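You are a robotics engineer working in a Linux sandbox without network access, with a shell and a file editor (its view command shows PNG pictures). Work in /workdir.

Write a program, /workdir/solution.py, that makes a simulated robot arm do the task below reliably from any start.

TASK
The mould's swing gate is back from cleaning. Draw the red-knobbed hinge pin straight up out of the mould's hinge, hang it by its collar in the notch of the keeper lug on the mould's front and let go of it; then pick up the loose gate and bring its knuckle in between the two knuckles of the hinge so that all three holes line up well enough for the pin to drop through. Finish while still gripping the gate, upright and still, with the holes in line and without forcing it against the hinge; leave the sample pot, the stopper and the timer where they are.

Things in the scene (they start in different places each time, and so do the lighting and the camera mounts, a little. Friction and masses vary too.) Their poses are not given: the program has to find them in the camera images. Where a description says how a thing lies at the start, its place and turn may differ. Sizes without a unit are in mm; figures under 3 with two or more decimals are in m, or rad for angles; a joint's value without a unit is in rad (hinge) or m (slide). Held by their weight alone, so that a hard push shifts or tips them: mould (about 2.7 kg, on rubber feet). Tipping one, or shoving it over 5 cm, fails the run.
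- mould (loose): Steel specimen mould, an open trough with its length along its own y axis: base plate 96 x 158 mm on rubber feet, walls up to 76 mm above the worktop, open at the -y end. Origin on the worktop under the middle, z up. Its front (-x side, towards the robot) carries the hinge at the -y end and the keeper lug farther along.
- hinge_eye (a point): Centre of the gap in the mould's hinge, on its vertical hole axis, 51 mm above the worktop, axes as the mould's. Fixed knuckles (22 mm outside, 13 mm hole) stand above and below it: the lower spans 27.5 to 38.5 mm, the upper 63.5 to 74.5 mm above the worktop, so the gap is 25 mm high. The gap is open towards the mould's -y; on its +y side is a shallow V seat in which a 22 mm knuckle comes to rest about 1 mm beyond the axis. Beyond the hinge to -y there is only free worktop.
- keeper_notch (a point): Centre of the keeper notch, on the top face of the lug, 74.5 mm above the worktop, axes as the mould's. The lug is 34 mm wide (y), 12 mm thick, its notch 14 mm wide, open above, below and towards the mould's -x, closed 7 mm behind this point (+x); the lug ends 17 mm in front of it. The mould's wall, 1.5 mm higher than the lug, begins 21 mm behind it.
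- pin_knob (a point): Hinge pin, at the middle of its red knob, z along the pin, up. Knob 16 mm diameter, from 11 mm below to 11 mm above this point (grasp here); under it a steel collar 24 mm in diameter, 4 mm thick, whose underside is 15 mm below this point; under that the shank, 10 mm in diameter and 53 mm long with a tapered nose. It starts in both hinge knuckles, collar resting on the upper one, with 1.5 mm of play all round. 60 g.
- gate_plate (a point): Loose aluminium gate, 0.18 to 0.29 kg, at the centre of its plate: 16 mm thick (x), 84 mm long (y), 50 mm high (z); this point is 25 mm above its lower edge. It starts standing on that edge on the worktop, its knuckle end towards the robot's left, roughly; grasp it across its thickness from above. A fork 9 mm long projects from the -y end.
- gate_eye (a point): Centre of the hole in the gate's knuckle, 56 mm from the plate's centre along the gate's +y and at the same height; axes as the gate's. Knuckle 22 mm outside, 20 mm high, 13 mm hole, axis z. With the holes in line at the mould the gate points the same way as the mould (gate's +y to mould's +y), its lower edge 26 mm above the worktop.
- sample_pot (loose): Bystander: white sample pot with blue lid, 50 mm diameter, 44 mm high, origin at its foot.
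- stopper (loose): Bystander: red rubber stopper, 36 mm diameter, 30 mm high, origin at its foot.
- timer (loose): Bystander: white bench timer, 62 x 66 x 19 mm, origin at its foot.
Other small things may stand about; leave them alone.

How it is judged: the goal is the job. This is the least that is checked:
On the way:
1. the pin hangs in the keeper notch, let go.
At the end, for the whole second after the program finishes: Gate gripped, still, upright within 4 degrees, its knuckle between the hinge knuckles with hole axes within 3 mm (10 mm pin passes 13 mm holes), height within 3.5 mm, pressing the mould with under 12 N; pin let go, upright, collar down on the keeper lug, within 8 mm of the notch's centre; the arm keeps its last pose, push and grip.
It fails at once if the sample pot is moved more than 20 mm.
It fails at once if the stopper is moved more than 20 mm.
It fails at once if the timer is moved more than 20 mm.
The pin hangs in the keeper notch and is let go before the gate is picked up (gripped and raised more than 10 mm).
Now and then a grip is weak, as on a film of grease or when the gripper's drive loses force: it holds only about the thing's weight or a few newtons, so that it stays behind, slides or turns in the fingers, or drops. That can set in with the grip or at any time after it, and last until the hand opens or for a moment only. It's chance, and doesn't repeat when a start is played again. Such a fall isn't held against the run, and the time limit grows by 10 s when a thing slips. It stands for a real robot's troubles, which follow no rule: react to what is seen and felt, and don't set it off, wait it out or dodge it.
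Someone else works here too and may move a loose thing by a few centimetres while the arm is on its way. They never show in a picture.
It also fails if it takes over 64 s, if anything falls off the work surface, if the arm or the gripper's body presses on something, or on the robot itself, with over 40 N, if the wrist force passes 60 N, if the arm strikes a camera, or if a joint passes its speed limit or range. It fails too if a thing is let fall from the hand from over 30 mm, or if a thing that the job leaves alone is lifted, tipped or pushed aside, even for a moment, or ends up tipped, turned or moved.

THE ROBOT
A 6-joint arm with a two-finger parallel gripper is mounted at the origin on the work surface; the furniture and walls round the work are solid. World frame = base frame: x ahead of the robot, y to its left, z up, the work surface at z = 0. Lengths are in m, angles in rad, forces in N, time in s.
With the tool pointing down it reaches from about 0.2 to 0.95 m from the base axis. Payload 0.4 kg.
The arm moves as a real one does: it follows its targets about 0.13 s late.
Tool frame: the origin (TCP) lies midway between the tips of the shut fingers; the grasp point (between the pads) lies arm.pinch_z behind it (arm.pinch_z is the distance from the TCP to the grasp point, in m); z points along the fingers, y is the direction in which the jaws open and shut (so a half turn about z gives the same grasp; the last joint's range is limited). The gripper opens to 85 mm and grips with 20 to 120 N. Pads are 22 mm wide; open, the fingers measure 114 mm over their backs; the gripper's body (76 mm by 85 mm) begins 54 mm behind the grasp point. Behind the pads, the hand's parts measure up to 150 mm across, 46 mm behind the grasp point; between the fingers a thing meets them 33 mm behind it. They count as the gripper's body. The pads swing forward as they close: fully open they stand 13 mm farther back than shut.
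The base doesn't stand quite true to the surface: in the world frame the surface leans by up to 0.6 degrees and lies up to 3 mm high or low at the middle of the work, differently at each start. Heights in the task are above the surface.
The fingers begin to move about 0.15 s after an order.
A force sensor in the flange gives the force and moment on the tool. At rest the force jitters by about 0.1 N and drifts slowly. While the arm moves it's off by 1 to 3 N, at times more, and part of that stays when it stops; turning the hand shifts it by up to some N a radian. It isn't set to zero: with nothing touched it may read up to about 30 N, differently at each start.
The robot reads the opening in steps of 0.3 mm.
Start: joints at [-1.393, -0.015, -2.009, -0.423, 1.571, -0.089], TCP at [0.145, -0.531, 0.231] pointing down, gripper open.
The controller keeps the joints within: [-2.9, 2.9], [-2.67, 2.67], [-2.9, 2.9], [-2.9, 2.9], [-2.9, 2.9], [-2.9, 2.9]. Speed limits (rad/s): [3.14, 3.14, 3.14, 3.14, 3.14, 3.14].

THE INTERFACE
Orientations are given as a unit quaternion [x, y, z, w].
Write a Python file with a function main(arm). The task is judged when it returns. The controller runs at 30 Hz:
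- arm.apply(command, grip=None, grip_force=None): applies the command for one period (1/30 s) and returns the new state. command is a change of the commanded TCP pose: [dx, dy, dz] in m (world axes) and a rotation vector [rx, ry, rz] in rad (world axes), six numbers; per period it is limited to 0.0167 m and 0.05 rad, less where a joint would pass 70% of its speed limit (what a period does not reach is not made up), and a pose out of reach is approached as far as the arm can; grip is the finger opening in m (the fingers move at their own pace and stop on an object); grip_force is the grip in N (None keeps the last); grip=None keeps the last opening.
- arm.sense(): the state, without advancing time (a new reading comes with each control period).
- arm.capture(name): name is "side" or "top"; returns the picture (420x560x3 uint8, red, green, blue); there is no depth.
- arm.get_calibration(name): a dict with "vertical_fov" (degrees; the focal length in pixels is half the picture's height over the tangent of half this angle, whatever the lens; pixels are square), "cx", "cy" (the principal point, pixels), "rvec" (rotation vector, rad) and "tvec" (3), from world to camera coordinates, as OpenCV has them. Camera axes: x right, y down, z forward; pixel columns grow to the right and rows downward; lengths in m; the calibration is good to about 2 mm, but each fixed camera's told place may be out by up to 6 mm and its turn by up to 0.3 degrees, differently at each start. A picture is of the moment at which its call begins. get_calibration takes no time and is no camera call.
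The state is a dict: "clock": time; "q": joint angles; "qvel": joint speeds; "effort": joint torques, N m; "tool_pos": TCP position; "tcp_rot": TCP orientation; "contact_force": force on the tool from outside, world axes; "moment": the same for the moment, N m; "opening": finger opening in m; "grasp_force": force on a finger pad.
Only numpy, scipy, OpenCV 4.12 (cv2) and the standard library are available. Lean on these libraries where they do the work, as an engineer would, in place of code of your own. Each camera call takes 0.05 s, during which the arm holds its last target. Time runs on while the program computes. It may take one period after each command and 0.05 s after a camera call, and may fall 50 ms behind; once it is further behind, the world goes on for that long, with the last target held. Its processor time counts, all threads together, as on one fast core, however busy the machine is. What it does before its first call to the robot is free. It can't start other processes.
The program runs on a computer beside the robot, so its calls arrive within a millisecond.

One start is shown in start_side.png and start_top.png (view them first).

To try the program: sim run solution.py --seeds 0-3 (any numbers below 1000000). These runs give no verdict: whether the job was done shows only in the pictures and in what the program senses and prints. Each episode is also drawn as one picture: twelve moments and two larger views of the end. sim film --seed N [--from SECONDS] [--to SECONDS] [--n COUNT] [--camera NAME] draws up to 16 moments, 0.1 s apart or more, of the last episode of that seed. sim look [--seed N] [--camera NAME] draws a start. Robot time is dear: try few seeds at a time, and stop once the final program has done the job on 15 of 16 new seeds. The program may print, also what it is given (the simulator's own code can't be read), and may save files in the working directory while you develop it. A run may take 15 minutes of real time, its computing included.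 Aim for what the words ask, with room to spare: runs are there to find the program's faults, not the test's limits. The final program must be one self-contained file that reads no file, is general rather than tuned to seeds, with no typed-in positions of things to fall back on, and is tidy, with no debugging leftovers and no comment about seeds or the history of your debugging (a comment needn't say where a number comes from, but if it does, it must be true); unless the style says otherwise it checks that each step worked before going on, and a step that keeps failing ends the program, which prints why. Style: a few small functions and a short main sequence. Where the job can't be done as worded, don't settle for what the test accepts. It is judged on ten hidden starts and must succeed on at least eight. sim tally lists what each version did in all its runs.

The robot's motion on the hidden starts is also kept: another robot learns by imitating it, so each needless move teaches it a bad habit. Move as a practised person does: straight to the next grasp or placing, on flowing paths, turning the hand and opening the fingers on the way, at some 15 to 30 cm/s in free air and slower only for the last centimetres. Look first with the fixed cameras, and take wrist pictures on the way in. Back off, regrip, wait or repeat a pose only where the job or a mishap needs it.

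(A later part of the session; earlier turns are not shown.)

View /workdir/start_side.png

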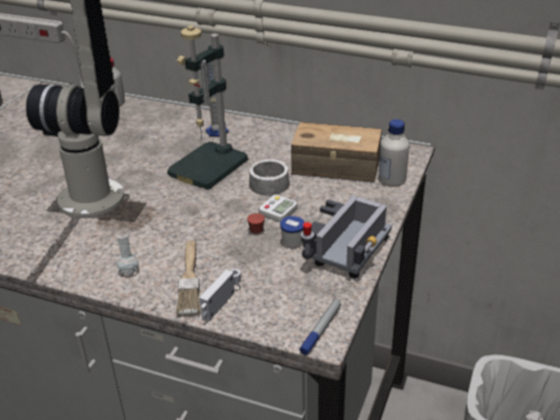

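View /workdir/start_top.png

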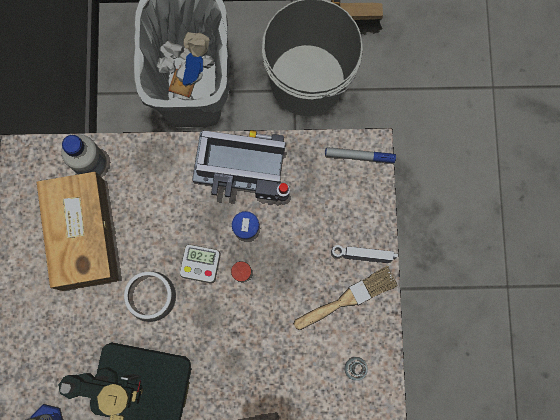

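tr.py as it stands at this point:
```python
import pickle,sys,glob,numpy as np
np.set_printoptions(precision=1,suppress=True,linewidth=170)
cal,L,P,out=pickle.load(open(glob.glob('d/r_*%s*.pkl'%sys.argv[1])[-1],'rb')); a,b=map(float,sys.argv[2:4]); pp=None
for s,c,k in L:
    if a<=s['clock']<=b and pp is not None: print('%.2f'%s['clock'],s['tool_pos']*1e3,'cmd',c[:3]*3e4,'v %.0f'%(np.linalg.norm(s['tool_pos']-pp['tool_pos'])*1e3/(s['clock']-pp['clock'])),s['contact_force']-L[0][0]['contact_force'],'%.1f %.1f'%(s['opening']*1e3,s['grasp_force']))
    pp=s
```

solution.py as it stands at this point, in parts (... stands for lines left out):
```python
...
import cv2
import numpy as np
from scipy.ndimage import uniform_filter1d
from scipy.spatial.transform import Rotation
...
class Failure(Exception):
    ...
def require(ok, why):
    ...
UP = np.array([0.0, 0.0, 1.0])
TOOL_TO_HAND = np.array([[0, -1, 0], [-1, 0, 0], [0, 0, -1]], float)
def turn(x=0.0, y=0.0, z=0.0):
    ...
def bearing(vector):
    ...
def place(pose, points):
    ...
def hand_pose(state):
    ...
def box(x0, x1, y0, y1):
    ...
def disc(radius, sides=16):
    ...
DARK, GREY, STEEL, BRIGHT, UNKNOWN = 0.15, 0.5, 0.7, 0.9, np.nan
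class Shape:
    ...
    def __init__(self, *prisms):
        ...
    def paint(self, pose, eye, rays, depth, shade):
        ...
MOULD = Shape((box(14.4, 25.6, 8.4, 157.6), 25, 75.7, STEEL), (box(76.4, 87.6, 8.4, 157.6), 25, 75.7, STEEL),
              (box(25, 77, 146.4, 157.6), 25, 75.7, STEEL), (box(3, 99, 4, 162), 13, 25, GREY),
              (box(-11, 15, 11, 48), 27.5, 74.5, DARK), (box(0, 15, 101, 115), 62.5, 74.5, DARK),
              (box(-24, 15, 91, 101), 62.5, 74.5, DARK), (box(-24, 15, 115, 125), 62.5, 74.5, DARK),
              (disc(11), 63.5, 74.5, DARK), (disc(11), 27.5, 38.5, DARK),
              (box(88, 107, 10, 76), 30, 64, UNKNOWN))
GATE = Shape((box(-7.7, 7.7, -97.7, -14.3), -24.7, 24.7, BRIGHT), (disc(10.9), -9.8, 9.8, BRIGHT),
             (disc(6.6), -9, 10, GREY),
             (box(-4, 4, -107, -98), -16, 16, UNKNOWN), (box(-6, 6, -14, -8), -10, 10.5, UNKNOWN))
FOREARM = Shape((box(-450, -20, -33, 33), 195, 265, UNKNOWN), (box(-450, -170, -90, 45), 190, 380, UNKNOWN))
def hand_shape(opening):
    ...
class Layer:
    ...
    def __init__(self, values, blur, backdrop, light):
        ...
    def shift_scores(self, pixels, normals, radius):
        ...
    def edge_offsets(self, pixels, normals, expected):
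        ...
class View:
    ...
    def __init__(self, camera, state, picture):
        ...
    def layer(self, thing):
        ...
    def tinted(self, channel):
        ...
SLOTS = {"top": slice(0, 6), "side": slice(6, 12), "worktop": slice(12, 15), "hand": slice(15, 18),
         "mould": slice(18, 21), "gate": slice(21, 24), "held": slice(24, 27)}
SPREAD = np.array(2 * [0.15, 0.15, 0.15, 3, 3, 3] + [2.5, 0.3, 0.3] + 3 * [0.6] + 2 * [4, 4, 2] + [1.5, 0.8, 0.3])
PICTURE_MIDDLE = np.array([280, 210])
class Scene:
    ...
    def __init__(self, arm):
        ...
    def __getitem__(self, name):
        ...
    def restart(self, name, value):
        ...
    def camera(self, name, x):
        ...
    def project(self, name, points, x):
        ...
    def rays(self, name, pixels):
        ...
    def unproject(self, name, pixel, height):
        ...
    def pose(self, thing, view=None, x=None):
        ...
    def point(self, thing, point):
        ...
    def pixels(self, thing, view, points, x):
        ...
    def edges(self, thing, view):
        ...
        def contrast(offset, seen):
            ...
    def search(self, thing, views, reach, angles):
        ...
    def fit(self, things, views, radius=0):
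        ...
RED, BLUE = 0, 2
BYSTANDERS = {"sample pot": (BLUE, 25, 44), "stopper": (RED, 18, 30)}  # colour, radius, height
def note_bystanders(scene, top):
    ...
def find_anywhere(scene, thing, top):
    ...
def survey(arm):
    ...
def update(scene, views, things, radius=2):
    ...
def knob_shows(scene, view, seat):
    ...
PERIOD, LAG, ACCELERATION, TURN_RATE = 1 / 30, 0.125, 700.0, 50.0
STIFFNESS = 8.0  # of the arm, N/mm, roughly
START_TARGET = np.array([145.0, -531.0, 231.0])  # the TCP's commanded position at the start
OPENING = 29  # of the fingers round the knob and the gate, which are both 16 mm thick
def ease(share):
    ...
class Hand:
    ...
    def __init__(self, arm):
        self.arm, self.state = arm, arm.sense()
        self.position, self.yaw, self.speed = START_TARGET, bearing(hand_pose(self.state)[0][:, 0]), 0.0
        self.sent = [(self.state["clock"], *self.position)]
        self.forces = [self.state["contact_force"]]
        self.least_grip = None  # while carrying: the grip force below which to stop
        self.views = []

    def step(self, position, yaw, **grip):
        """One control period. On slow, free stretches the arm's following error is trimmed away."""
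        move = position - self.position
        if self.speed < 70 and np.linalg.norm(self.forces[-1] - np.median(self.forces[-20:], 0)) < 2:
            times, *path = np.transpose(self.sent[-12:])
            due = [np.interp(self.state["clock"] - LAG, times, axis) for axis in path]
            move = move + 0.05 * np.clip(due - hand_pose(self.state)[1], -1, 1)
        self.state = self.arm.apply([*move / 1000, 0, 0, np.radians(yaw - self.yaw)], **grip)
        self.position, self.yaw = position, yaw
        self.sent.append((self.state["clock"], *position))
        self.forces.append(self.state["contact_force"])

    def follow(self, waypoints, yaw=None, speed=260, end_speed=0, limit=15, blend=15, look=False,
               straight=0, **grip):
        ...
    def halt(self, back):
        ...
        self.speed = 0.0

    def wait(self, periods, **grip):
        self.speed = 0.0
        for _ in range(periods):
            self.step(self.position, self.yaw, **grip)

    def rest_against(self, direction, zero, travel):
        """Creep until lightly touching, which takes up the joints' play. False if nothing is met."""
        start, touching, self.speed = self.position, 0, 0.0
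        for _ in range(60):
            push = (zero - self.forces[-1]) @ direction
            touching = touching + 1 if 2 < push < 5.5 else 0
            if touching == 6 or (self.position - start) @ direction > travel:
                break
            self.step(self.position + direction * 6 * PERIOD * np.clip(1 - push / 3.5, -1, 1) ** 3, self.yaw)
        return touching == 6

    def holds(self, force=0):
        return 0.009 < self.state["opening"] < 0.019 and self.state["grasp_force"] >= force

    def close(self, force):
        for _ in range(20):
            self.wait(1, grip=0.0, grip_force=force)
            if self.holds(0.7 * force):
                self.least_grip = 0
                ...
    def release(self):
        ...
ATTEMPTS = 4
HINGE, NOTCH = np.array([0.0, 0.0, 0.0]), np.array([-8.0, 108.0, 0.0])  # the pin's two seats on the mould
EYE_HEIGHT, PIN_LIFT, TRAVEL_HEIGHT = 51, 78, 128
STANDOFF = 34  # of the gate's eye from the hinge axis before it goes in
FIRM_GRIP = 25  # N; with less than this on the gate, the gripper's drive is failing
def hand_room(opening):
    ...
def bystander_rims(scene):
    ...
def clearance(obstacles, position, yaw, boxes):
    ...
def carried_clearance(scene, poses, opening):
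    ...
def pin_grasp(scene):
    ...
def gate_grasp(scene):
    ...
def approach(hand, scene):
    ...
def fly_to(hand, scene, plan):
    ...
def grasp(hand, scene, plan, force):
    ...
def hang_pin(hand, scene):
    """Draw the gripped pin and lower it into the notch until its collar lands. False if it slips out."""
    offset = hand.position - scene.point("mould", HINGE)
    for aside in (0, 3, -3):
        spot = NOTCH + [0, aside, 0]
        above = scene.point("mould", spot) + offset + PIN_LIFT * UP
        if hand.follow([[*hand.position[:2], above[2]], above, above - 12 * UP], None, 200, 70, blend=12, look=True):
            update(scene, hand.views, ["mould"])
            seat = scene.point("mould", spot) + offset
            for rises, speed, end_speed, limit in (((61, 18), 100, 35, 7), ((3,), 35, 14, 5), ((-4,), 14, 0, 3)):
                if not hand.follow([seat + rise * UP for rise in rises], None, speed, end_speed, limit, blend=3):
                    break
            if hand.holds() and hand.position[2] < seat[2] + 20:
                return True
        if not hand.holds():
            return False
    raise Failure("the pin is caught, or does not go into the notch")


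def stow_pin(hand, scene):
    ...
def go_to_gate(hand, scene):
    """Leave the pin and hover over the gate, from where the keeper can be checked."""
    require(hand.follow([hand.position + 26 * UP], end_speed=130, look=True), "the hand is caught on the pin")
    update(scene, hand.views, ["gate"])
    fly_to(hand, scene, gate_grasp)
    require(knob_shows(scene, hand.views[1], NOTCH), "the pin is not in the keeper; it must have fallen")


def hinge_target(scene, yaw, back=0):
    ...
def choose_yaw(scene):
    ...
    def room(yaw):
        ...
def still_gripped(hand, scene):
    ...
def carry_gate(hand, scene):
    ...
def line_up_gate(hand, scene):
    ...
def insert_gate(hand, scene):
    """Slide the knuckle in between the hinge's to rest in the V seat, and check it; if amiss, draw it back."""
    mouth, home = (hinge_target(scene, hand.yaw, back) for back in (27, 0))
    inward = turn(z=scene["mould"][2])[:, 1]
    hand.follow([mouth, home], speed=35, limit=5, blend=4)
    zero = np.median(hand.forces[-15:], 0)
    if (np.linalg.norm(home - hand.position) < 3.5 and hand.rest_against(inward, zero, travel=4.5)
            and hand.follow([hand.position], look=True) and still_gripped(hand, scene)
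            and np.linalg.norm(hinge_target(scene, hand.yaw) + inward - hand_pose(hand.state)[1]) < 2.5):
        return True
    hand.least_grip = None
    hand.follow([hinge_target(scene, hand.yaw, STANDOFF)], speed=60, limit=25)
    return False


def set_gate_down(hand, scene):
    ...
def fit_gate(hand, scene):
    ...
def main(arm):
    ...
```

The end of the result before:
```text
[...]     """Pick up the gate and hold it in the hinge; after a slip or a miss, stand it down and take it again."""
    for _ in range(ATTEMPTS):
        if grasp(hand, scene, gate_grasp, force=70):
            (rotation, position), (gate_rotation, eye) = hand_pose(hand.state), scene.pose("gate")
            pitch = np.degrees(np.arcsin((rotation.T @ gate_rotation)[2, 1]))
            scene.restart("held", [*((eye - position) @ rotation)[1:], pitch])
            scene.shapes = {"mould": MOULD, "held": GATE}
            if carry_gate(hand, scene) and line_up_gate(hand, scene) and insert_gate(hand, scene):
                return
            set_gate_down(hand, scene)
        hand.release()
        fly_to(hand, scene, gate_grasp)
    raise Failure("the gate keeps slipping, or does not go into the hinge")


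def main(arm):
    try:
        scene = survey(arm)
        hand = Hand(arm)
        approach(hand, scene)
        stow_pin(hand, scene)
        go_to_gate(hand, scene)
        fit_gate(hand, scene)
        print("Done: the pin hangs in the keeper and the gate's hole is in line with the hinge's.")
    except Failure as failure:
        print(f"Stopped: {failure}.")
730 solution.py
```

```bash
cd /workdir; python3 - <<'E'
s=open('solution.py').read()
def rep(a,b):
    global s
    assert a in s,a; s=s.replace(a,b)
rep('''    require(knob_shows(scene, hand.views[1], NOTCH), "the pin is not in the keeper; it must have fallen")''','''    require(any(knob_shows(scene, view, NOTCH) for view in hand.views), "the pin has fallen; it is not in the keeper")''')
rep('''        self.views = []
''','''        self.views = []  # the side and top views of the last move that looked
''')
rep('''            for rises, speed,''','''            # Ever slower and more gently: nose into the notch, down the shank, collar onto the lug.
            for rises, speed,''')
rep('''HINGE):
            return
''','''HINGE):
            return  # it may have dropped into the keeper, which go_to_gate checks
''')
rep('''        """Creep until lightly touching, which takes up the joints' play. False if nothing is met."""''','''        """Creep until pressing with about 3 N, which takes up the joints' play. False if that is not reached."""''')
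open('solution.py','w').write(s)
E
awk 'length>120' solution.py; sim run solution.py --seeds 200-207
```

```text
seed 200: ran (14.15 s, 0.82 s of it while the program computed)
  peaks (forces smoothed over 0.04 s; joint_speed as a share of its limit): {'wrist_N': 5.79, 'joint_speed': 0.3}
  printed:
    Done: the pin hangs in the keeper and the gate's hole is in line with the hinge's.
seed 201: ran (14.96 s, 0.69 s of it while the program computed)
  peaks (forces smoothed over 0.04 s; joint_speed as a share of its limit): {'wrist_N': 6.33, 'joint_speed': 0.31}
  printed:
    Done: the pin hangs in the keeper and the gate's hole is in line with the hinge's.
seed 202: ran (21.01 s, 0.78 s of it while the program computed)
  peaks (forces smoothed over 0.04 s; joint_speed as a share of its limit): {'wrist_N': 6.62, 'joint_speed': 0.26}
  printed:
    Done: the pin hangs in the keeper and the gate's hole is in line with the hinge's.
seed 203: ran (14.77 s, 0.74 s of it while the program computed)
  peaks (forces smoothed over 0.04 s; joint_speed as a share of its limit): {'wrist_N': 5.41, 'joint_speed': 0.29}; upsets: ['gate was moved 23 mm at 2.7 s']
  printed:
    Done: the pin hangs in the keeper and the gate's hole is in line with the hinge's.
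seed 204: ran (14.51 s, 0.71 s of it while the program computed)
  peaks (forces smoothed over 0.04 s; joint_speed as a share of its limit): {'wrist_N': 6.03, 'joint_speed': 0.31}
  printed:
    Done: the pin hangs in the keeper and the gate's hole is in line with the hinge's.
seed 205: ran (14.63 s, 0.8 s of it while the program computed)
  peaks (forces smoothed over 0.04 s; joint_speed as a share of its limit): {'wrist_N': 6.12, 'joint_speed': 0.41}; upsets: ['gate was moved 21 mm at 2.4 s']
  printed:
    Done: the pin hangs in the keeper and the gate's hole is in line with the hinge's.
seed 206: ran (20.35 s, 0.75 s of it while the program computed)
  peaks (forces smoothed over 0.04 s; joint_speed as a share of its limit): {'wrist_N': 9.7, 'joint_speed': 0.42}; upsets: ['gate was moved 22 mm at 2.5 s']
  printed:
    Done: the pin hangs in the keeper and the gate's hole is in line with the hinge's.
seed 207: ran (15.4 s, 0.63 s of it while the program computed)
  peaks (forces smoothed over 0.04 s; joint_speed as a share of its limit): {'wrist_N': 6.09, 'joint_speed': 0.25}; upsets: ['gate was moved 16 mm at 1.9 s']
  printed:
    Done: the pin hangs in the keeper and the gate's hole is in line with the hinge's.
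seed 200 drawn, picture: /workdir/pics/film_33_200.png
seed 201 drawn, picture: /workdir/pics/film_33_201.png
seed 202 drawn, picture: /workdir/pics/film_33_202.png
seed 203 drawn, picture: /workdir/pics/film_33_203.png
seed 204 drawn, picture: /workdir/pics/film_33_204.png
seed 205 drawn, picture: /workdir/pics/film_33_205.png
seed 206 drawn, picture: /workdir/pics/film_33_206.png
seed 207 drawn, picture: /workdir/pics/film_33_207.png
8 run
```

```bash
cd /workdir; cat > ends.py <<'E'
import cv2,sys,glob,numpy as np
I=[]
for s in sys.argv[1:]:
    im=cv2.imread(sorted(glob.glob(f'pics/film_*_{s}.png'))[-1])[675:]
    a=np.hstack([im[130:330,160:440],im[130:330,770:1050]]); a=cv2.resize(a,None,fx=1.9,fy=1.9,interpolation=cv2.INTER_CUBIC); cv2.putText(a,s,(5,25),0,.8,(0,255,255),2); I.append(a)
cv2.imwrite('d/m.png',np.vstack([np.hstack(I[i:i+2]) for i in range(0,len(I),2)]))
E
python3 ends.py $(seq 200 207); cp $(sim film --seed 202 --from 3.5 --to 18.5 --n 16 --camera side | awk '{print $2}') d/ma.png;  cp $(sim film --seed 206 --from 3.5 --to 18.5 --n 16 --camera side | awk '{print $2}') d/mb.png; sim tally | tail -2
```

View /workdir/d/m.png

View /workdir/d/ma.png

View /workdir/d/mb.png

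```text
version 10, iD.py: 1 runs, on seeds 103; peak wrist force 14 N, highest fall 5 mm, largest shift of a thing to be left alone 0 mm
version 11, solution.py as it stands: 8 runs, on seeds 200-207; peak wrist force 10 N, highest fall 0 mm, largest shift of a thing to be left alone 0 mm
```

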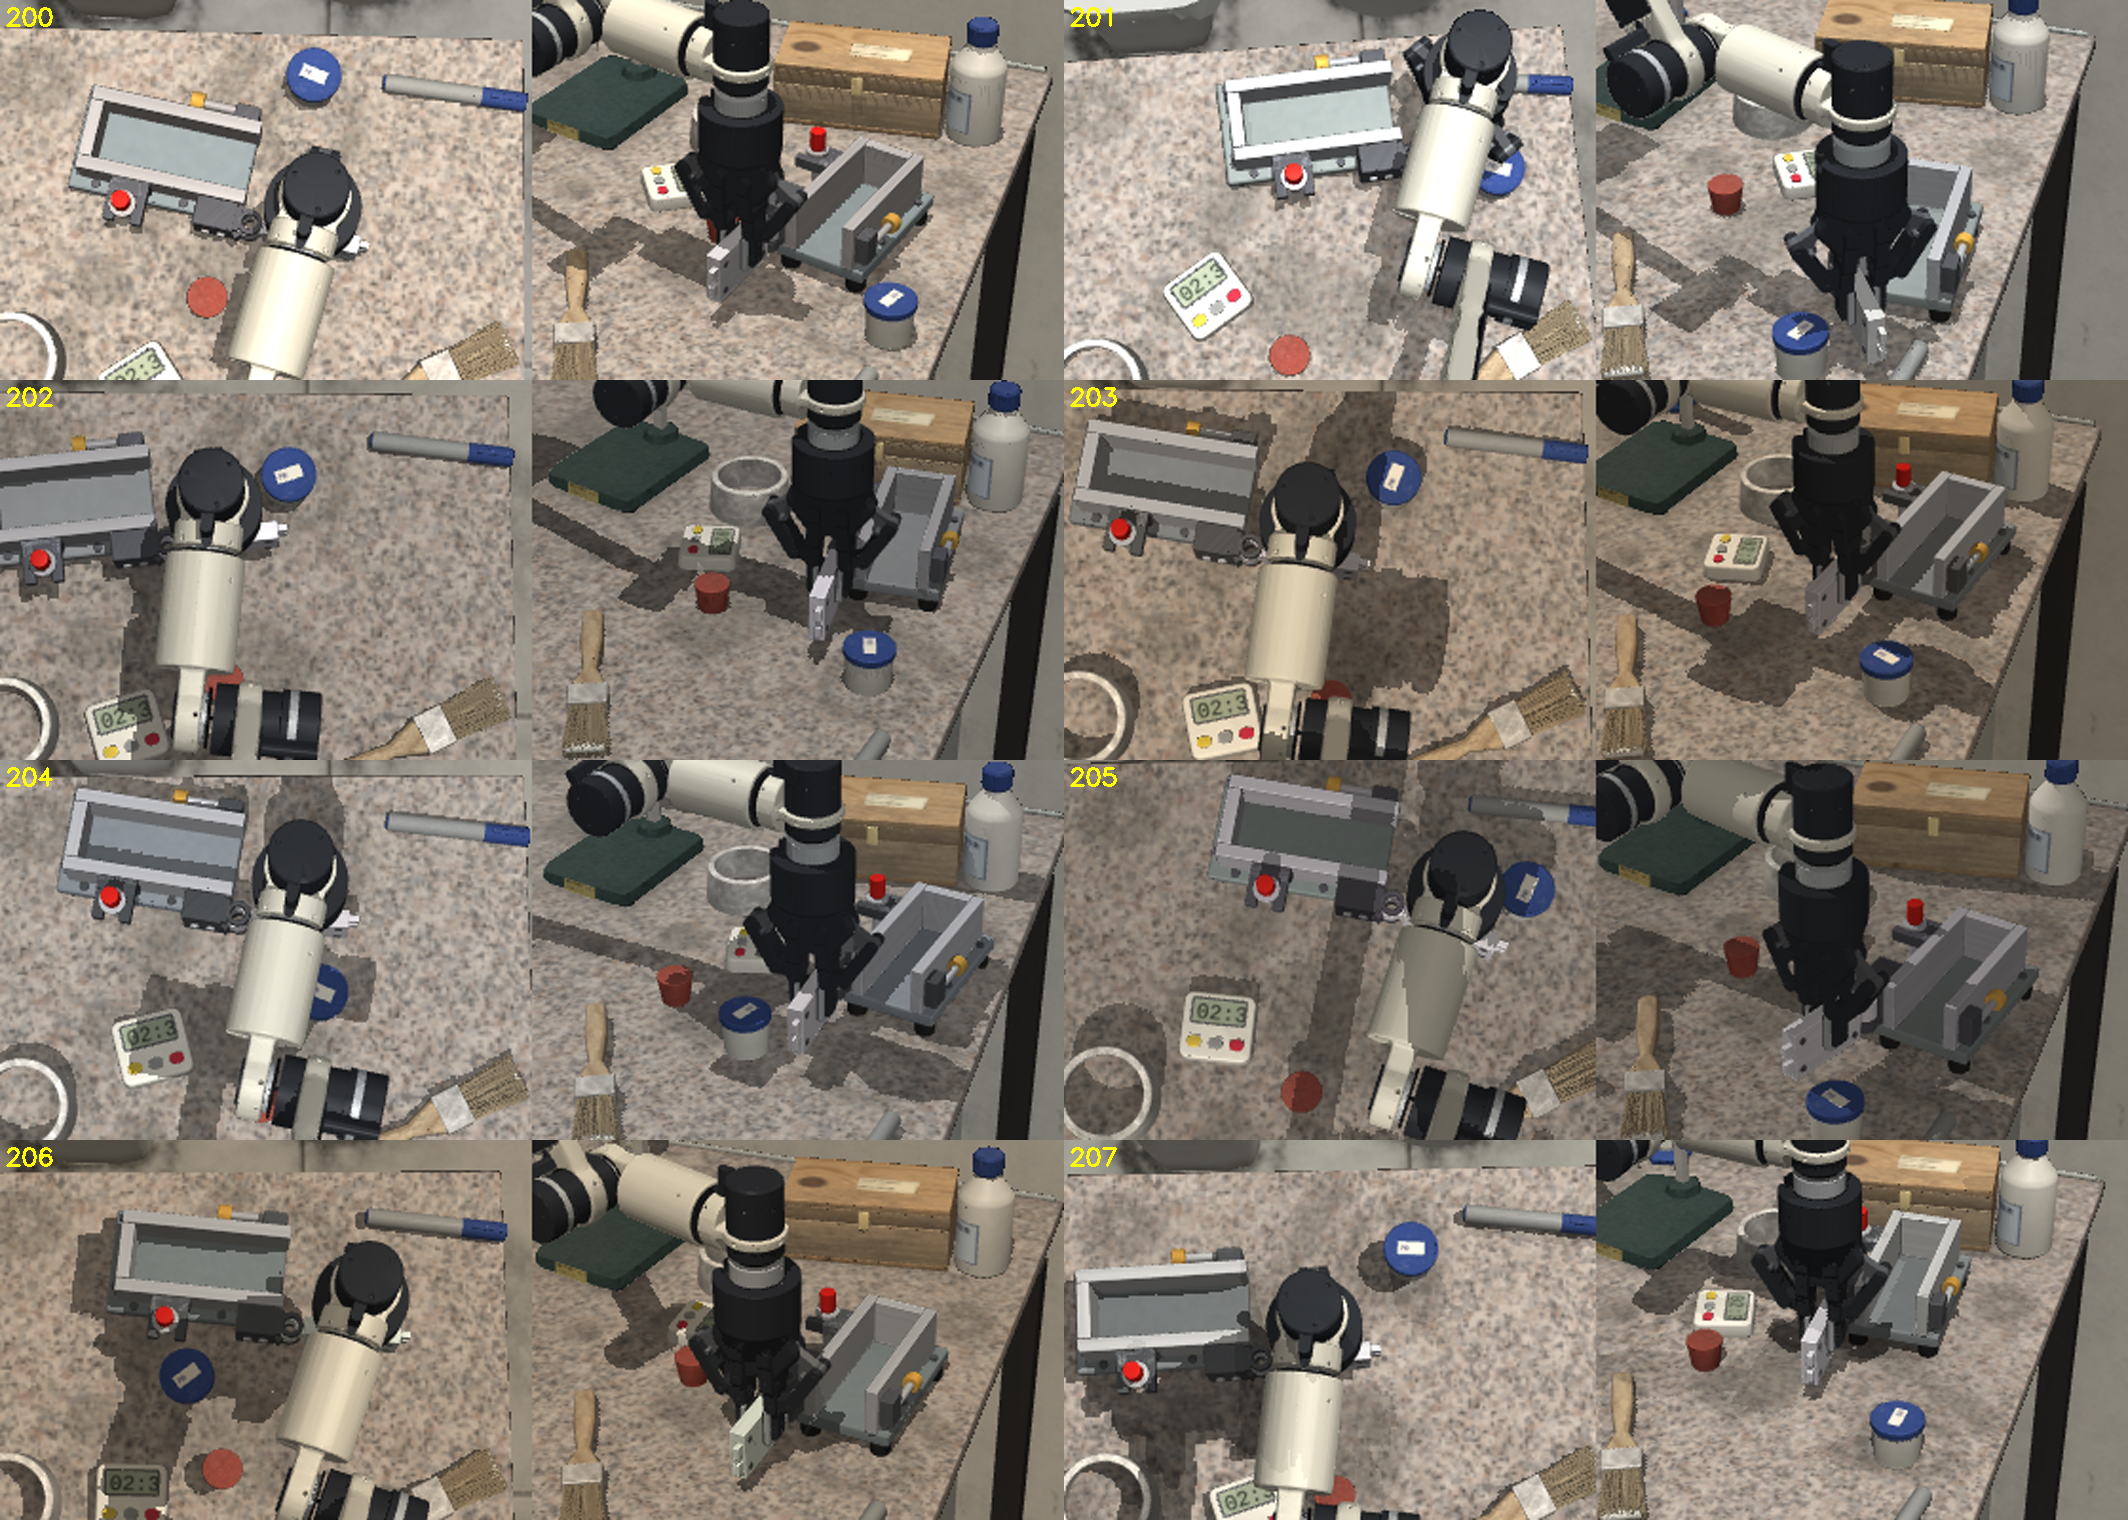

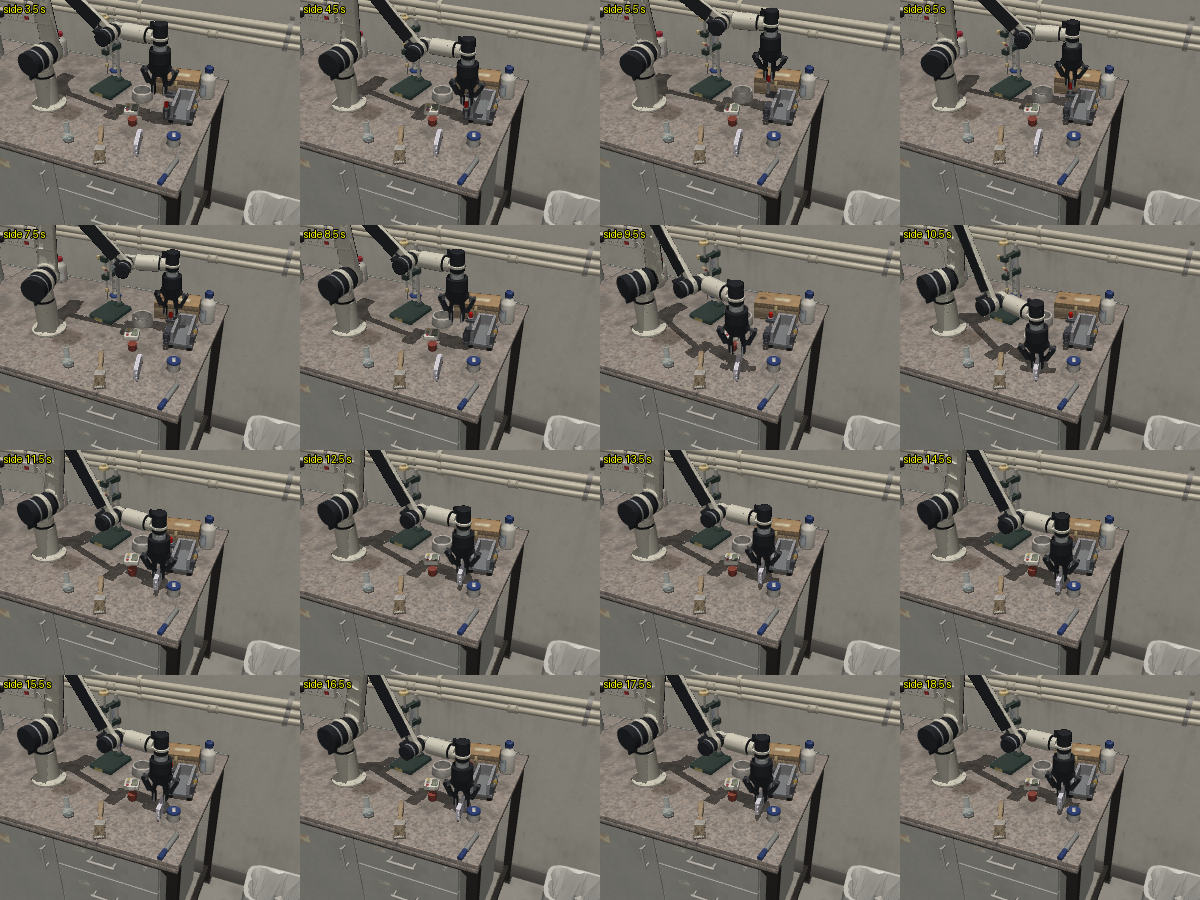

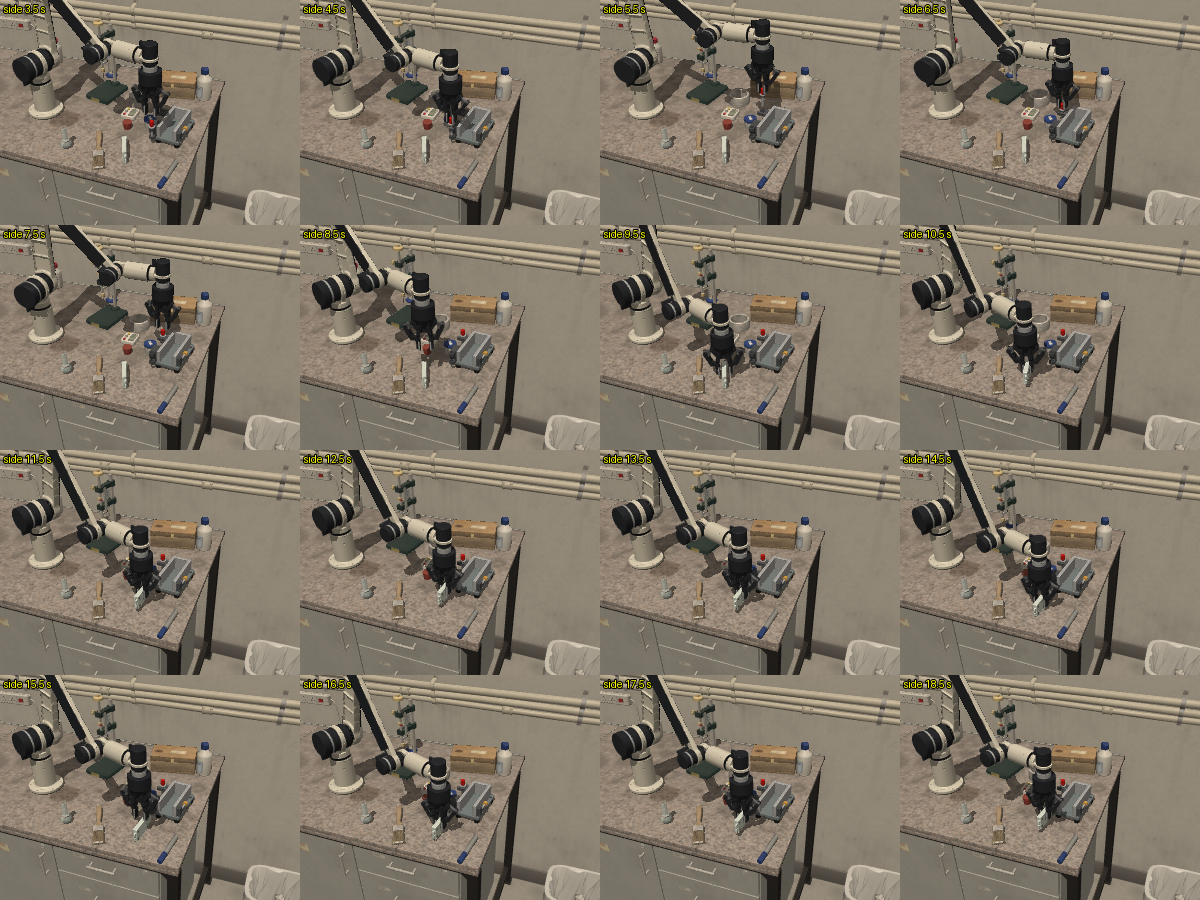

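```bash
cd /workdir; mv d/log_* d/old; sed -i 's/^PROBE=1/PROBE=0/' harness.py; cat >> harness.py <<'E'
_r=Hand.rest_against
def r2(self,d,z,travel):
    p=self.position; n=len(self.forces); r=_r(self,d,z,travel); sc=G['scene']
    log('rest',r,'travel %.2f'%((self.position-p)@d),'off',(hand_pose(self.state)[1]-hinge_target(sc,self.yaw))@sc.pose('mould')[0],np.array([(z-f)@d for f in self.forces[n::2]]).round(1)); return r
Hand.rest_against=r2
E
sim run harness.py --seeds 202,206 | grep -v drawn; for f in d/log_*; do echo $f; grep -v -e 'search mould' $f | sed -n '/knob_shows/,$p'| cut -c1-190; done
```

```text
seed 202: ran (15.17 s, 0.67 s of it while the program computed)
  peaks (forces smoothed over 0.04 s; joint_speed as a share of its limit): {'wrist_N': 6.12, 'joint_speed': 0.26}
  printed:
    Done: the pin hangs in the keeper and the gate's hole is in line with the hinge's.
    tries: grasps 2
    t=13.9 [-0.06  0.06 -0.14  0.29 -4.92 -3.53  0.25  0.04  0.06  2.09 -1.38 -0.01 -1.21  0.51  1.04]
    rec 15001_489545
seed 206: ran (24.26 s, 0.89 s of it while the program computed)
  peaks (forces smoothed over 0.04 s; joint_speed as a share of its limit): {'wrist_N': 9.54, 'joint_speed': 0.42}; upsets: ['gate was moved 22 mm at 2.4 s']
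  printed:
    Done: the pin hangs in the keeper and the gate's hole is in line with the hinge's.
    tries: grasps 5
    t=23.0 [-0.25  0.12 -0.13 -1.08 -3.28  2.66  0.22  0.01  0.14  1.21  3.35 -1.7  -1.96  0.55  0.47]
    rec 15072_495070
2 run
d/log_15001_489545.txt
9.42 knob_shows True 
10.38 grasp True 
10.38 choose_yaw 6.656664825035336 
10.75 update None [ -1.17   0.46   1.     0.44   0.04   0.17 495.46  42.52   6.57 437.94 -73.78  14.73  53.55  11.09   0.65]
10.80    search held 30 [0. 0. 0.] 0.66
10.80    search held 1.5 [0. 0. 0.] 0.66
10.80 still_gripped True [ -1.12   0.47   0.97   0.37   0.05   0.14 495.7   42.53   6.57 438.2  -73.77  14.72  53.69  11.04   0.65]
11.60 carry_gate True 
11.65 update None [ -1.25   0.49   1.02   0.27  -0.05   0.18 495.53  42.58   6.54 438.11 -73.7   14.72  53.7   11.02   0.65]
11.65    search held 30 [0. 0. 0.] 0.66
11.65    search held 1.5 [0. 0. 0.] 0.66
11.65 still_gripped True [ -1.19   0.49   1.02   0.22  -0.06   0.15 495.6   42.56   6.54 438.19 -73.72  14.71  53.61  10.9    0.65]
11.65 line_up_gate True 
13.65 rest True travel 4.47 off [0.13 1.99 0.52] [-0.2 -0.3 -0.4 -0.1 -0.5 -0.4 -0.2 -0.2 -0.5 -0.4  0.1  1.7  2.4  4.2  4.8]
13.82 update None [ -1.22   0.51   1.04   0.13   0.14   0.11 495.57  42.5    6.55 438.15 -73.73  14.71  53.59  10.9    0.65]
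13.82    search held 30 [0. 0. 0.] 0.67
13.82    search held 1.5 [0. 0. 0.] 0.67
13.87 still_gripped True [ -1.21   0.51   1.04   0.12   0.16   0.09 495.58  42.49   6.55 438.16 -73.73  14.71  53.61  10.86   0.66]
13.87 insert_gate True 
13.87 fit_gate None 
d/log_15072_495070.txt
5.64 knob_shows True 
6.34 grasp True 
6.78    follow stopped [  -4.06 -107.8   -22.79] [-0.44 -0.78 -1.02] 0.0016740000000000001
6.78 hang_pin False 
7.34 update None [  -1.79    0.34    0.41    0.3     0.01   -0.03  488.77  -67.11   -5.93  406.81 -127.55   23.85    0.      0.      0.  ]
7.34 knob_shows True 
8.04 grasp True 
9.34 update None [  -1.78    0.39    0.44    0.17   -0.29   -0.2   488.69  -66.25   -5.93  406.77 -127.37   23.86    0.      0.      0.  ]
10.68    follow stopped [-0.12 -0.2   4.39] [-1.37 -2.62  2.15] 0.014508
10.68 hang_pin True 
11.28    search gate 60 [-7.5 21.   0. ] 0.72
11.28 update None [  -1.69    0.4     0.44    0.17    0.02   -0.19  488.67  -66.24   -5.93  398.82 -106.42   23.78    0.      0.      0.  ]
12.64    search gate 60 [0. 0. 0.] 0.69
12.64 update None [  -1.96    0.45    0.46    0.47    0.19    0.34  488.5   -66.58   -6.01  398.51 -105.84   23.67    0.      0.      0.  ]
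12.69 knob_shows True 
13.66 grasp True 
13.66 choose_yaw -6.014609840302843 
14.03 update None [  -2.01    0.47    0.48    0.24   -0.03   -0.05  488.4   -66.49   -6.04  398.46 -105.76   23.67   53.71   11.05    0.66]
14.03    search held 30 [0. 0. 0.] 0.62
14.03    search held 1.5 [0. 0. 0.] 0.62
14.07 still_gripped True [  -1.99    0.49    0.44    0.16   -0.08   -0.07  488.66  -66.4    -6.03  398.72 -105.68   23.68   53.62   11.09    0.65]
14.84 carry_gate True 
14.90 update None [  -2.02    0.51    0.46   -0.15    0.05    0.02  488.72  -66.41   -6.03  398.77 -105.67   23.68   53.62   11.09    0.65]
14.90    search held 30 [0. 0. 0.] 0.55
14.90    search held 1.5 [0. 0. 0.] 0.55
14.90 still_gripped True [  -1.98    0.51    0.44   -0.28    0.06    0.05  488.93  -66.46   -6.02  398.98 -105.73   23.68   53.35   11.23    0.6 ]
14.90 line_up_gate True 
16.75 rest False travel 4.54 off [-0.25  2.26  0.07] [-0.2  0.2 -2.  -0.2 -0.9 -1.  -1.  -1.1 -1.2 -0.7 -0.9 -0.3]
17.45 insert_gate False 
18.18 set_gate_down None 
19.05    search gate 60 [1.5 0.  0. ] 0.59
19.05 update None [  -1.89    0.51    0.46    0.39    0.14   -0.52  488.89  -66.49   -6.02  487.64 -100.63   -6.7    53.34   11.24    0.59]
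20.07 grasp True 
20.07 choose_yaw -6.016053922538656 
20.43 update None [  -1.92    0.52    0.48    0.39    0.18   -0.03  488.83  -66.49   -6.02  487.59 -100.62   -6.72   53.82   10.94    0.48]
20.43    search held 30 [0. 0. 0.] 0.63
20.48    search held 1.5 [ 0.  0. -1.] 0.64
20.48 still_gripped True [  -1.93    0.52    0.46    0.26    0.24    0.01  488.97  -66.52   -6.02  487.73 -100.66   -6.72   53.52   11.2     0.4 ]
20.75 carry_gate True 
20.81 update None [  -1.95    0.53    0.47    0.41    0.14   -0.03  488.91  -66.58   -6.02  487.69 -100.65   -6.74   53.53   11.19    0.41]
20.81    search held 30 [0. 0. 0.] 0.62
20.81    search held 1.5 [0. 0. 0.] 0.62
20.81 still_gripped True [  -1.91    0.53    0.46    0.3     0.2    -0.03  489.    -66.62   -6.03  487.78 -100.69   -6.74   53.51   11.21    0.37]
20.81 line_up_gate True 
22.74 rest True travel 4.37 off [0.11 2.37 0.34] [-0.3 -1.  -2.3 -0.3 -0.4 -0.7 -0.7 -0.4 -0.1 -0.4  0.6  2.1  3.2  3.9]
22.91 update None [  -1.96    0.55    0.47    0.31    0.1     0.09  488.91  -66.51   -6.07  487.76 -100.67   -6.76   53.52   11.2     0.37]
22.91    search held 30 [0. 0. 0.] 0.56
22.91    search held 1.5 [ 0.  0. -1.] 0.56
22.91 still_gripped True [  -1.96    0.55    0.47    0.24    0.14    0.15  488.94  -66.52   -6.07  487.79 -100.68   -6.76   53.55   11.3     0.35]
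22.91 insert_gate True 
22.96 fit_gate None
```

```bash
cd /workdir; grep -v search d/log_15072* | head -8 | cut -c1-150; python3 tr.py 15072 4.0 4.9; echo; python3 tr.py 15072 6.2 6.85; echo;  python3 tr.py 15072 7.95 8.5; python3 tr.py 15072 15.7 16.8 | awk 'NR%2'
```

```text
2.61 update None [  -1.57    0.23    0.34   -0.12   -0.19    0.03  489.3   -67.24   -5.99  407.31 -127.65   23.83    0.      0.      0.  ]
3.44 update None [  -1.77    0.27    0.39    0.17   -0.04    0.1   489.12  -67.09   -5.92  407.06 -127.5    23.84    0.      0.      0.  ]
4.14 grasp True 
4.81    follow stopped [ -3.35 -92.66   8.01] [-1.28  1.33  2.13] 0.001953
4.81 hang_pin False 
5.64 update None [  -1.82    0.32    0.41    0.35    0.24    0.01  488.9   -67.15   -5.95  406.89 -127.6    23.85    0.      0.      0.  ]
5.64 knob_shows True 
6.34 grasp True 
4.01 [490.1 -68.   84.3] cmd [-0.9  0.5 -1.5] v 27 [0.1 0.1 0.5] 29.0 0.0
4.04 [490.  -68.1  83.8] cmd [-0.7  0.7 -1.5] v 16 [0.1 0.1 0.6] 27.6 0.0
4.08 [489.9 -68.2  83.4] cmd [-0.5  0.9 -1.5] v 12 [0.  0.4 0.2] 23.2 0.0
4.11 [489.9 -68.3  83.2] cmd [-0.4  1.1 -1.5] v 8 [-0.6  0.2 -0.2] 18.1 0.0
4.14 [489.9 -68.4  83.2] cmd [-0.3  1.3 -1.4] v 3 [-0.8  0.3  1.3] 14.5 29.6
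4.17 [490.  -68.5  83.2] cmd [-0.4  1.4 21.9] v 3 [-0.4  0.6  1.3] 14.5 29.2
4.21 [490.  -68.5  83.2] cmd [-0.4  1.5 45.3] v 1 [-0.3  0.2  1.7] 14.5 29.2
4.24 [490.  -68.5  83.2] cmd [ 0.  0. 70.] v 1 [-0.2 -0.1  1.3] 14.5 29.2
4.28 [489.7 -68.3  83.3] cmd [ 0.   0.  93.3] v 10 [ 0.2 -0.5 -0.2] 14.5 29.2
4.31 [488.8 -68.   83.6] cmd [  0.    0.  116.7] v 28 [ 0.1 -0.2 -0.8] 14.5 29.2
4.34 [488.1 -67.5  84.7] cmd [  0.   0. 140.] v 42 [ 1.2 -0.5 -0.9] 14.5 29.3
4.38 [487.7 -67.4  86.9] cmd [  0.    0.  163.3] v 67 [ 3.8 -1.  -2.6] 14.5 29.3
4.41 [487.7 -67.4  90.3] cmd [  0.    0.  186.7] v 101 [ 4.1 -1.8 -2.6] 14.5 29.3
4.44 [487.7 -67.4  94.4] cmd [  0.   0. 200.] v 124 [ 4.5 -1.3 -2.8] 14.5 29.3
4.47 [487.7 -67.3  99.2] cmd [  0.   0. 200.] v 143 [ 2.5 -1.3 -2.5] 14.5 29.3
4.51 [487.5 -67.1 104.3] cmd [  0.   0. 200.] v 155 [ 1.3 -0.2 -1.9] 14.5 29.3
4.54 [487.4 -66.8 110. ] cmd [  0.   0. 200.] v 170 [ 1.5 -0.3 -2.7] 14.5 29.2
4.58 [487.4 -66.7 116.1] cmd [  0.   0. 200.] v 181 [ 0.9 -0.3 -1.9] 15.3 10.9
4.61 [487.4 -66.7 122.3] cmd [  0.1   2.4 197.6] v 187 [ 0.5  0.4 -2. ] 15.3 8.6
4.64 [487.4 -66.7 128.7] cmd [  1.3  42.7 157.3] v 193 [-0.2  0.7 -1.8] 15.3 7.6
4.67 [487.5 -66.6 135.1] cmd [  2.8  96.  104. ] v 191 [ 0.6 -0.4 -0.8] 15.3 6.1
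4.71 [487.5 -66.7 141.2] cmd [  4.4 149.2  50.7] v 183 [ 1.2 -0.5  0. ] 15.3 3.3
4.74 [487.8 -65.6 146.6] cmd [  5.7 194.5   5.4] v 165 [-0.3 -0.9  1.6] 12.6 0.0
4.78 [488.3 -62.7 150.8] cmd [  5.9 199.9   0. ] v 153 [0.  1.1 0.2] 7.3 0.0
4.81 [488.6 -58.8 153.7] cmd [ -24.9 -217.1 -119.8] v 147 [0.8 0.1 0.8] 2.0 0.0
4.84 [488.8 -54.5 155.3] cmd [ 1.5 -1.5  1.5] v 140 [ 0.9 -0.1  0.6] 0.3 0.0
4.88 [489.1 -50.1 155.6] cmd [ 1.5 -1.5  1.5] v 130 [1.5 6.5 0.2] 0.0 0.0

6.21 [489.2 -67.7  83.3] cmd [ 0.6  0.1 -1.5] v 21 [-0.3 -0.4  0.1] 29.0 0.0
6.24 [489.3 -67.7  83. ] cmd [ 0.5  0.2 -1.5] v 12 [-0.5 -0.4  0.3] 27.6 0.0
6.28 [489.5 -67.8  82.8] cmd [ 0.2  0.2 -1.1] v 7 [ 0.1 -0.4  0.4] 23.2 0.0
6.31 [489.6 -67.8  82.7] cmd [ 0.   0.3 -0.8] v 5 [-0.1 -0.5  1.1] 18.1 0.0
6.34 [489.7 -67.9  82.7] cmd [-0.1  0.3 -0.7] v 5 [-0.7 -0.1  1.8] 14.5 30.0
6.38 [489.8 -67.9  82.7] cmd [-0.3  0.4 22.6] v 2 [-0.2 -0.1  2.2] 14.5 29.4
6.41 [489.8 -67.9  82.7] cmd [-0.5  0.4 45.9] v 1 [-0.2 -0.1  1.9] 14.5 29.4
6.44 [489.8 -67.9  82.7] cmd [ 0.  0. 70.] v 1 [ 0.1 -0.2  1.7] 14.5 29.4
6.47 [489.5 -67.8  82.8] cmd [ 0.   0.  93.3] v 10 [0.7 0.5 0.1] 14.5 29.2
6.51 [488.6 -67.5  83.1] cmd [  0.    0.  116.7] v 28 [-0.1  0.4 -1.5] 14.5 29.2
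6.54 [488.  -67.2  84.2] cmd [  0.   0. 140.] v 42 [ 1.3 -0.9 -1.5] 14.5 29.2
6.58 [487.7 -66.5  86.4] cmd [  0.    0.  163.3] v 70 [ 2.5 -0.3 -2.8] 14.8 24.7
6.61 [487.6 -66.3  89.8] cmd [  0.    0.  186.7] v 99 [ 2.  -0.  -1.4] 15.6 6.9
6.64 [487.6 -66.3  93.9] cmd [  0.   0. 200.] v 123 [ 0.1  0.8 -0.6] 15.6 2.9
6.67 [487.4 -66.3  98.5] cmd [  0.   0. 200.] v 139 [-0.  -0.  -0.7] 15.6 0.6
6.71 [487.3 -66.4 103.8] cmd [  0.   0. 200.] v 160 [ 0.4 -0.2 -0.5] 12.6 0.0
6.74 [487.4 -66.5 109.7] cmd [  0.   0. 200.] v 177 [ 0.3 -0.3 -0.9] 7.0 0.0
6.78 [487.7 -66.6 115.9] cmd [ -24.4   13.4 -326.3] v 186 [-0.   0.2 -1. ] 1.7 0.0
6.81 [488.8 -66.9 121.3] cmd [ 1.5 -1.5  1.5] v 168 [ 0.1 -0.3  3.1] 0.3 0.0
6.84 [489.3 -67.2 124.1] cmd [0. 0. 0.] v 85 [ 0.3 -0.2  2. ] 0.0 0.0

7.97 [489.8 -68.6  83.3] cmd [-0.7  1.2 -1.5] v 11 [0.1 0.4 0.2] 23.2 0.0
8.01 [489.7 -68.7  83. ] cmd [-0.7  1.5 -1.5] v 10 [-0.1  0.2  0.3] 18.1 0.0
8.04 [489.8 -68.9  83.1] cmd [-0.5  1.5 -1.2] v 7 [-0.  0.  1.] 14.5 29.5
8.07 [489.9 -69.   83.1] cmd [-0.7  1.5 22.1] v 2 [-0.2  0.2  2.1] 14.5 29.4
8.11 [489.9 -69.   83.1] cmd [-0.8  1.5 45.4] v 1 [-0.1  0.3  1.9] 14.5 29.3
8.14 [489.9 -69.   83.1] cmd [ 0.  0. 70.] v 1 [ 0.  -0.2  1.8] 14.5 29.3
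8.18 [489.6 -68.9  83.2] cmd [ 0.   0.  93.3] v 10 [ 0.7 -0.2 -0.3] 14.5 29.2
8.21 [488.7 -68.7  83.5] cmd [  0.    0.  116.7] v 28 [ 0.3 -0.3 -1.5] 14.5 29.2
8.24 [487.9 -68.6  84.6] cmd [  0.   0. 140.] v 42 [ 1.7 -0.2 -2.6] 14.5 29.3
8.28 [487.5 -68.2  86.8] cmd [  0.    0.  163.3] v 67 [ 3.9 -1.1 -3.6] 14.5 29.3
8.31 [487.5 -68.2  90.2] cmd [  0.    0.  186.7] v 103 [ 2.7 -0.9 -2.8] 14.5 29.3
8.34 [487.5 -68.2  94.3] cmd [  0.   0. 200.] v 123 [ 3.  -0.7 -1.3] 14.5 29.3
8.38 [487.5 -68.1  99.1] cmd [  0.   0. 200.] v 144 [ 2.3 -1.1 -1.8] 14.5 29.4
8.41 [487.5 -68.1 104.4] cmd [  0.   0. 200.] v 161 [ 1.7 -1.3 -1.6] 14.5 29.4
8.44 [487.5 -68.1 110.2] cmd [  0.   0. 200.] v 172 [ 2.7 -0.4 -2.4] 14.5 29.4
8.47 [487.5 -68.  116.3] cmd [  0.   0. 200.] v 183 [ 1.7 -0.4 -2.5] 14.5 29.4
15.72 [ 483.4 -132.2   37.2] cmd [ 2.4 34.2  0.9] v 36 [-0.8 -0.2 -2.6] 15.1 70.1
15.78 [ 483.2 -129.8   37.3] cmd [ 3.  34.   0.9] v 35 [-0.3  0.  -2.1] 15.1 70.1
15.85 [ 483.1 -127.4   37.3] cmd [ 3.5 34.   0.8] v 35 [-0.2 -0.4 -2.2] 15.1 70.1
15.92 [ 483.2 -125.2   37.4] cmd [ 3.8 34.   0.6] v 34 [-0.5  0.  -2.4] 15.1 70.1
15.98 [ 483.3 -122.9   37.5] cmd [0.9 4.1 0.5] v 34 [-0.5  0.1 -2.4] 15.1 70.1
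16.05 [ 483.6 -120.7   37.6] cmd [1.2 5.4 0.4] v 33 [-0.2 -0.2 -2.7] 15.1 70.1
16.12 [ 484.  -118.7   37.7] cmd [0.9 4.5 0.3] v 30 [ 0.7 -0.4 -2.5] 15.1 70.1
16.18 [ 484.  -118.4   37.8] cmd [0.6 6.  0. ] v 17 [-0.2  0.4 -2.4] 15.1 70.1
16.25 [ 483.7 -119.1   37.8] cmd [ 0.9  5.1 -0.1] v 9 [-0.4 -0.  -2.4] 15.1 70.1
16.32 [ 483.8 -118.8   37.8] cmd [ 1.1  5.8 -0.1] v 4 [-0.1  0.9 -3.4] 15.1 70.1
16.38 [ 483.9 -118.6   37.8] cmd [ 1.1  6.1 -0.1] v 3 [-0.1  0.7 -3.1] 15.1 70.1
16.45 [ 483.9 -118.4   37.8] cmd [ 1.1  6.4 -0.1] v 4 [-0.6  0.9 -3.1] 15.1 70.1
16.52 [ 484.  -118.    37.8] cmd [ 1.1  6.6 -0.1] v 6 [-0.4  1.  -2.9] 15.1 70.1
16.58 [ 484.  -117.9   37.9] cmd [ 1.   6.5 -0.1] v 2 [-0.2  1.  -3. ] 15.1 70.1
16.65 [ 484.1 -117.7   37.9] cmd [ 1.   7.1 -0.1] v 4 [ 0.3  0.7 -2.8] 15.1 70.1
16.72 [ 484.  -117.8   37.9] cmd [ 1.   7.5 -0.2] v 2 [ 0.   1.2 -3. ] 15.1 70.1
16.78 [ 484.2 -117.6   38. ] cmd [ -1.8 -21.7  -0.1] v 8 [ 0.5 -0.7 -2.9] 15.1 70.1
```

```bash
cd /workdir; python3 - <<'E'
s=open('solution.py').read()
def rep(a,b):
    global s
    assert a in s,a; s=s.replace(a,b)
def cut(a,b,new):
    global s
    i=s.index(a); j=s.index(b); s=s[:i]+new+s[j:]
cut("    def rest_against","    def holds",'''    def rest_against(self, direction, zero, travel):
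        """Creep until pressing steadily with about 3 N, which takes up the joints' play. False if it never does."""
        start, pushes, self.speed = self.position, [0.0] * 7, 0.0
        for _ in range(100):
            pushes = pushes[1:] + [(zero - self.forces[-1]) @ direction]
            if 1.8 < min(pushes) and max(pushes) < 5.5 and np.ptp(pushes) < 1.2:
                return True
            if (hand_pose(self.state)[1] - start) @ direction > travel:
                break
            speed = 6 * np.clip(1 - pushes[-1] / 3.5, -1, 1) ** 3
            self.step(self.position + direction * speed * PERIOD, self.yaw, trim=False)
        return False

''')
rep("def step(self, position, yaw, **grip)","def step(self, position, yaw, trim=True, **grip)")
rep("if self.speed < 70 and","if trim and self.speed < 70 and")
rep("travel=4.5","travel=5")
rep("hinge_target(scene, hand.yaw) + inward - hand_pose(hand.state)[1]) < 2.5","hinge_target(scene, hand.yaw) + inward - hand_pose(hand.state)[1]) < 3")
open('solution.py','w').write(s)
E
awk 'length>120' solution.py; mv d/log_* d/old; sed -i 's/^PROBE=0/PROBE=1/' harness.py; sim run harness.py --seeds 202,206,29 | grep -v drawn; grep -h -e rest -e stopped d/log_*
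```

```text
seed 202: ran (16.86 s, 0.69 s of it while the program computed)
  peaks (forces smoothed over 0.04 s; joint_speed as a share of its limit): {'wrist_N': 6.03, 'joint_speed': 0.26}
  printed:
    Done: the pin hangs in the keeper and the gate's hole is in line with the hinge's.
    tries: grasps 2
    t=14.0 [-0.06  0.06 -0.14  0.27 -4.88 -3.7   0.25  0.04  0.06  2.09 -1.28  0.09 -1.25  0.51  1.01]
    HOLD offset first [0.12 2.33 0.62] last [0.15 2.31 0.65] vmax 1.6 force first [-0.37 -0.79  0.86] last [-0.69 -0.79  0.72] swing 0 grip 70
    rec 15160_489545
seed 206: ran (16.37 s, 0.71 s of it while the program computed)
  peaks (forces smoothed over 0.04 s; joint_speed as a share of its limit): {'wrist_N': 6.44, 'joint_speed': 0.42}; upsets: ['gate was moved 22 mm at 2.4 s']
  printed:
    Done: the pin hangs in the keeper and the gate's hole is in line with the hinge's.
    tries: grasps 2
    t=13.5 [-0.22  0.12 -0.11 -0.87 -2.57  2.7   0.15  0.06  0.09  0.18  2.06 -2.01 -1.89  0.5   0.41]
    HOLD offset first [0.59 2.8  0.74] last [0.6  2.8  0.74] vmax 1.8 force first [-1.   -1.3   1.39] last [-1.08 -1.59  1.04] swing 0 grip 70
    rec 15169_495070
seed 29: ran (16.02 s, 0.76 s of it while the program computed)
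  peaks (forces smoothed over 0.04 s; joint_speed as a share of its limit): {'wrist_N': 6.39, 'joint_speed': 0.44}
  printed:
    Done: the pin hangs in the keeper and the gate's hole is in line with the hinge's.
    tries: grasps 2
    t=13.2 [-0.16  0.07 -0.23 -3.1  -0.83  3.95  0.13  0.03  0.06  0.46  1.82 -2.6   1.5  -0.44 -0.37]
    HOLD offset first [0.58 0.5  0.78] last [0.66 0.7  0.81] vmax 2.0 force first [-1.39 -0.38 -0.17] last [-0.42 -2.12 -0.74] swing -27 grip 70
    rec 15167_497539
3 run
7.18    follow stopped [0.42 0.24 4.91] [-1.42 -0.34  5.19] 0.014508
13.78 rest True travel 4.45 off [0.09 2.01 0.67] [-0.1 -0.2 -0.2 -0.1 -0.8 -0.6 -0.3  0.1 -0.  -0.6  0.5  1.2  2.6  3.6  4.4  4.6  4.4]
6.76    follow stopped [-0.04  0.68  4.56] [-0.85 -1.22  4.16] 0.014508
12.94 rest True travel 0.93 off [0.48 0.3  0.21] [0.6 0.7 0.9 1.5 1.8 2.2 2.4 2.6 2.8]
6.86    follow stopped [0.64 0.31 4.51] [-0.89 -0.16  5.38] 0.014508
13.28 rest True travel 4.71 off [-0.01  2.55  0.59] [-0.3 -0.5 -0.5 -0.5 -0.4 -0.2 -0.4 -0.3  0.2 -0.2 -0.4  0.9  1.4  2.7  3.6  4.4  4.6  4.6]
```

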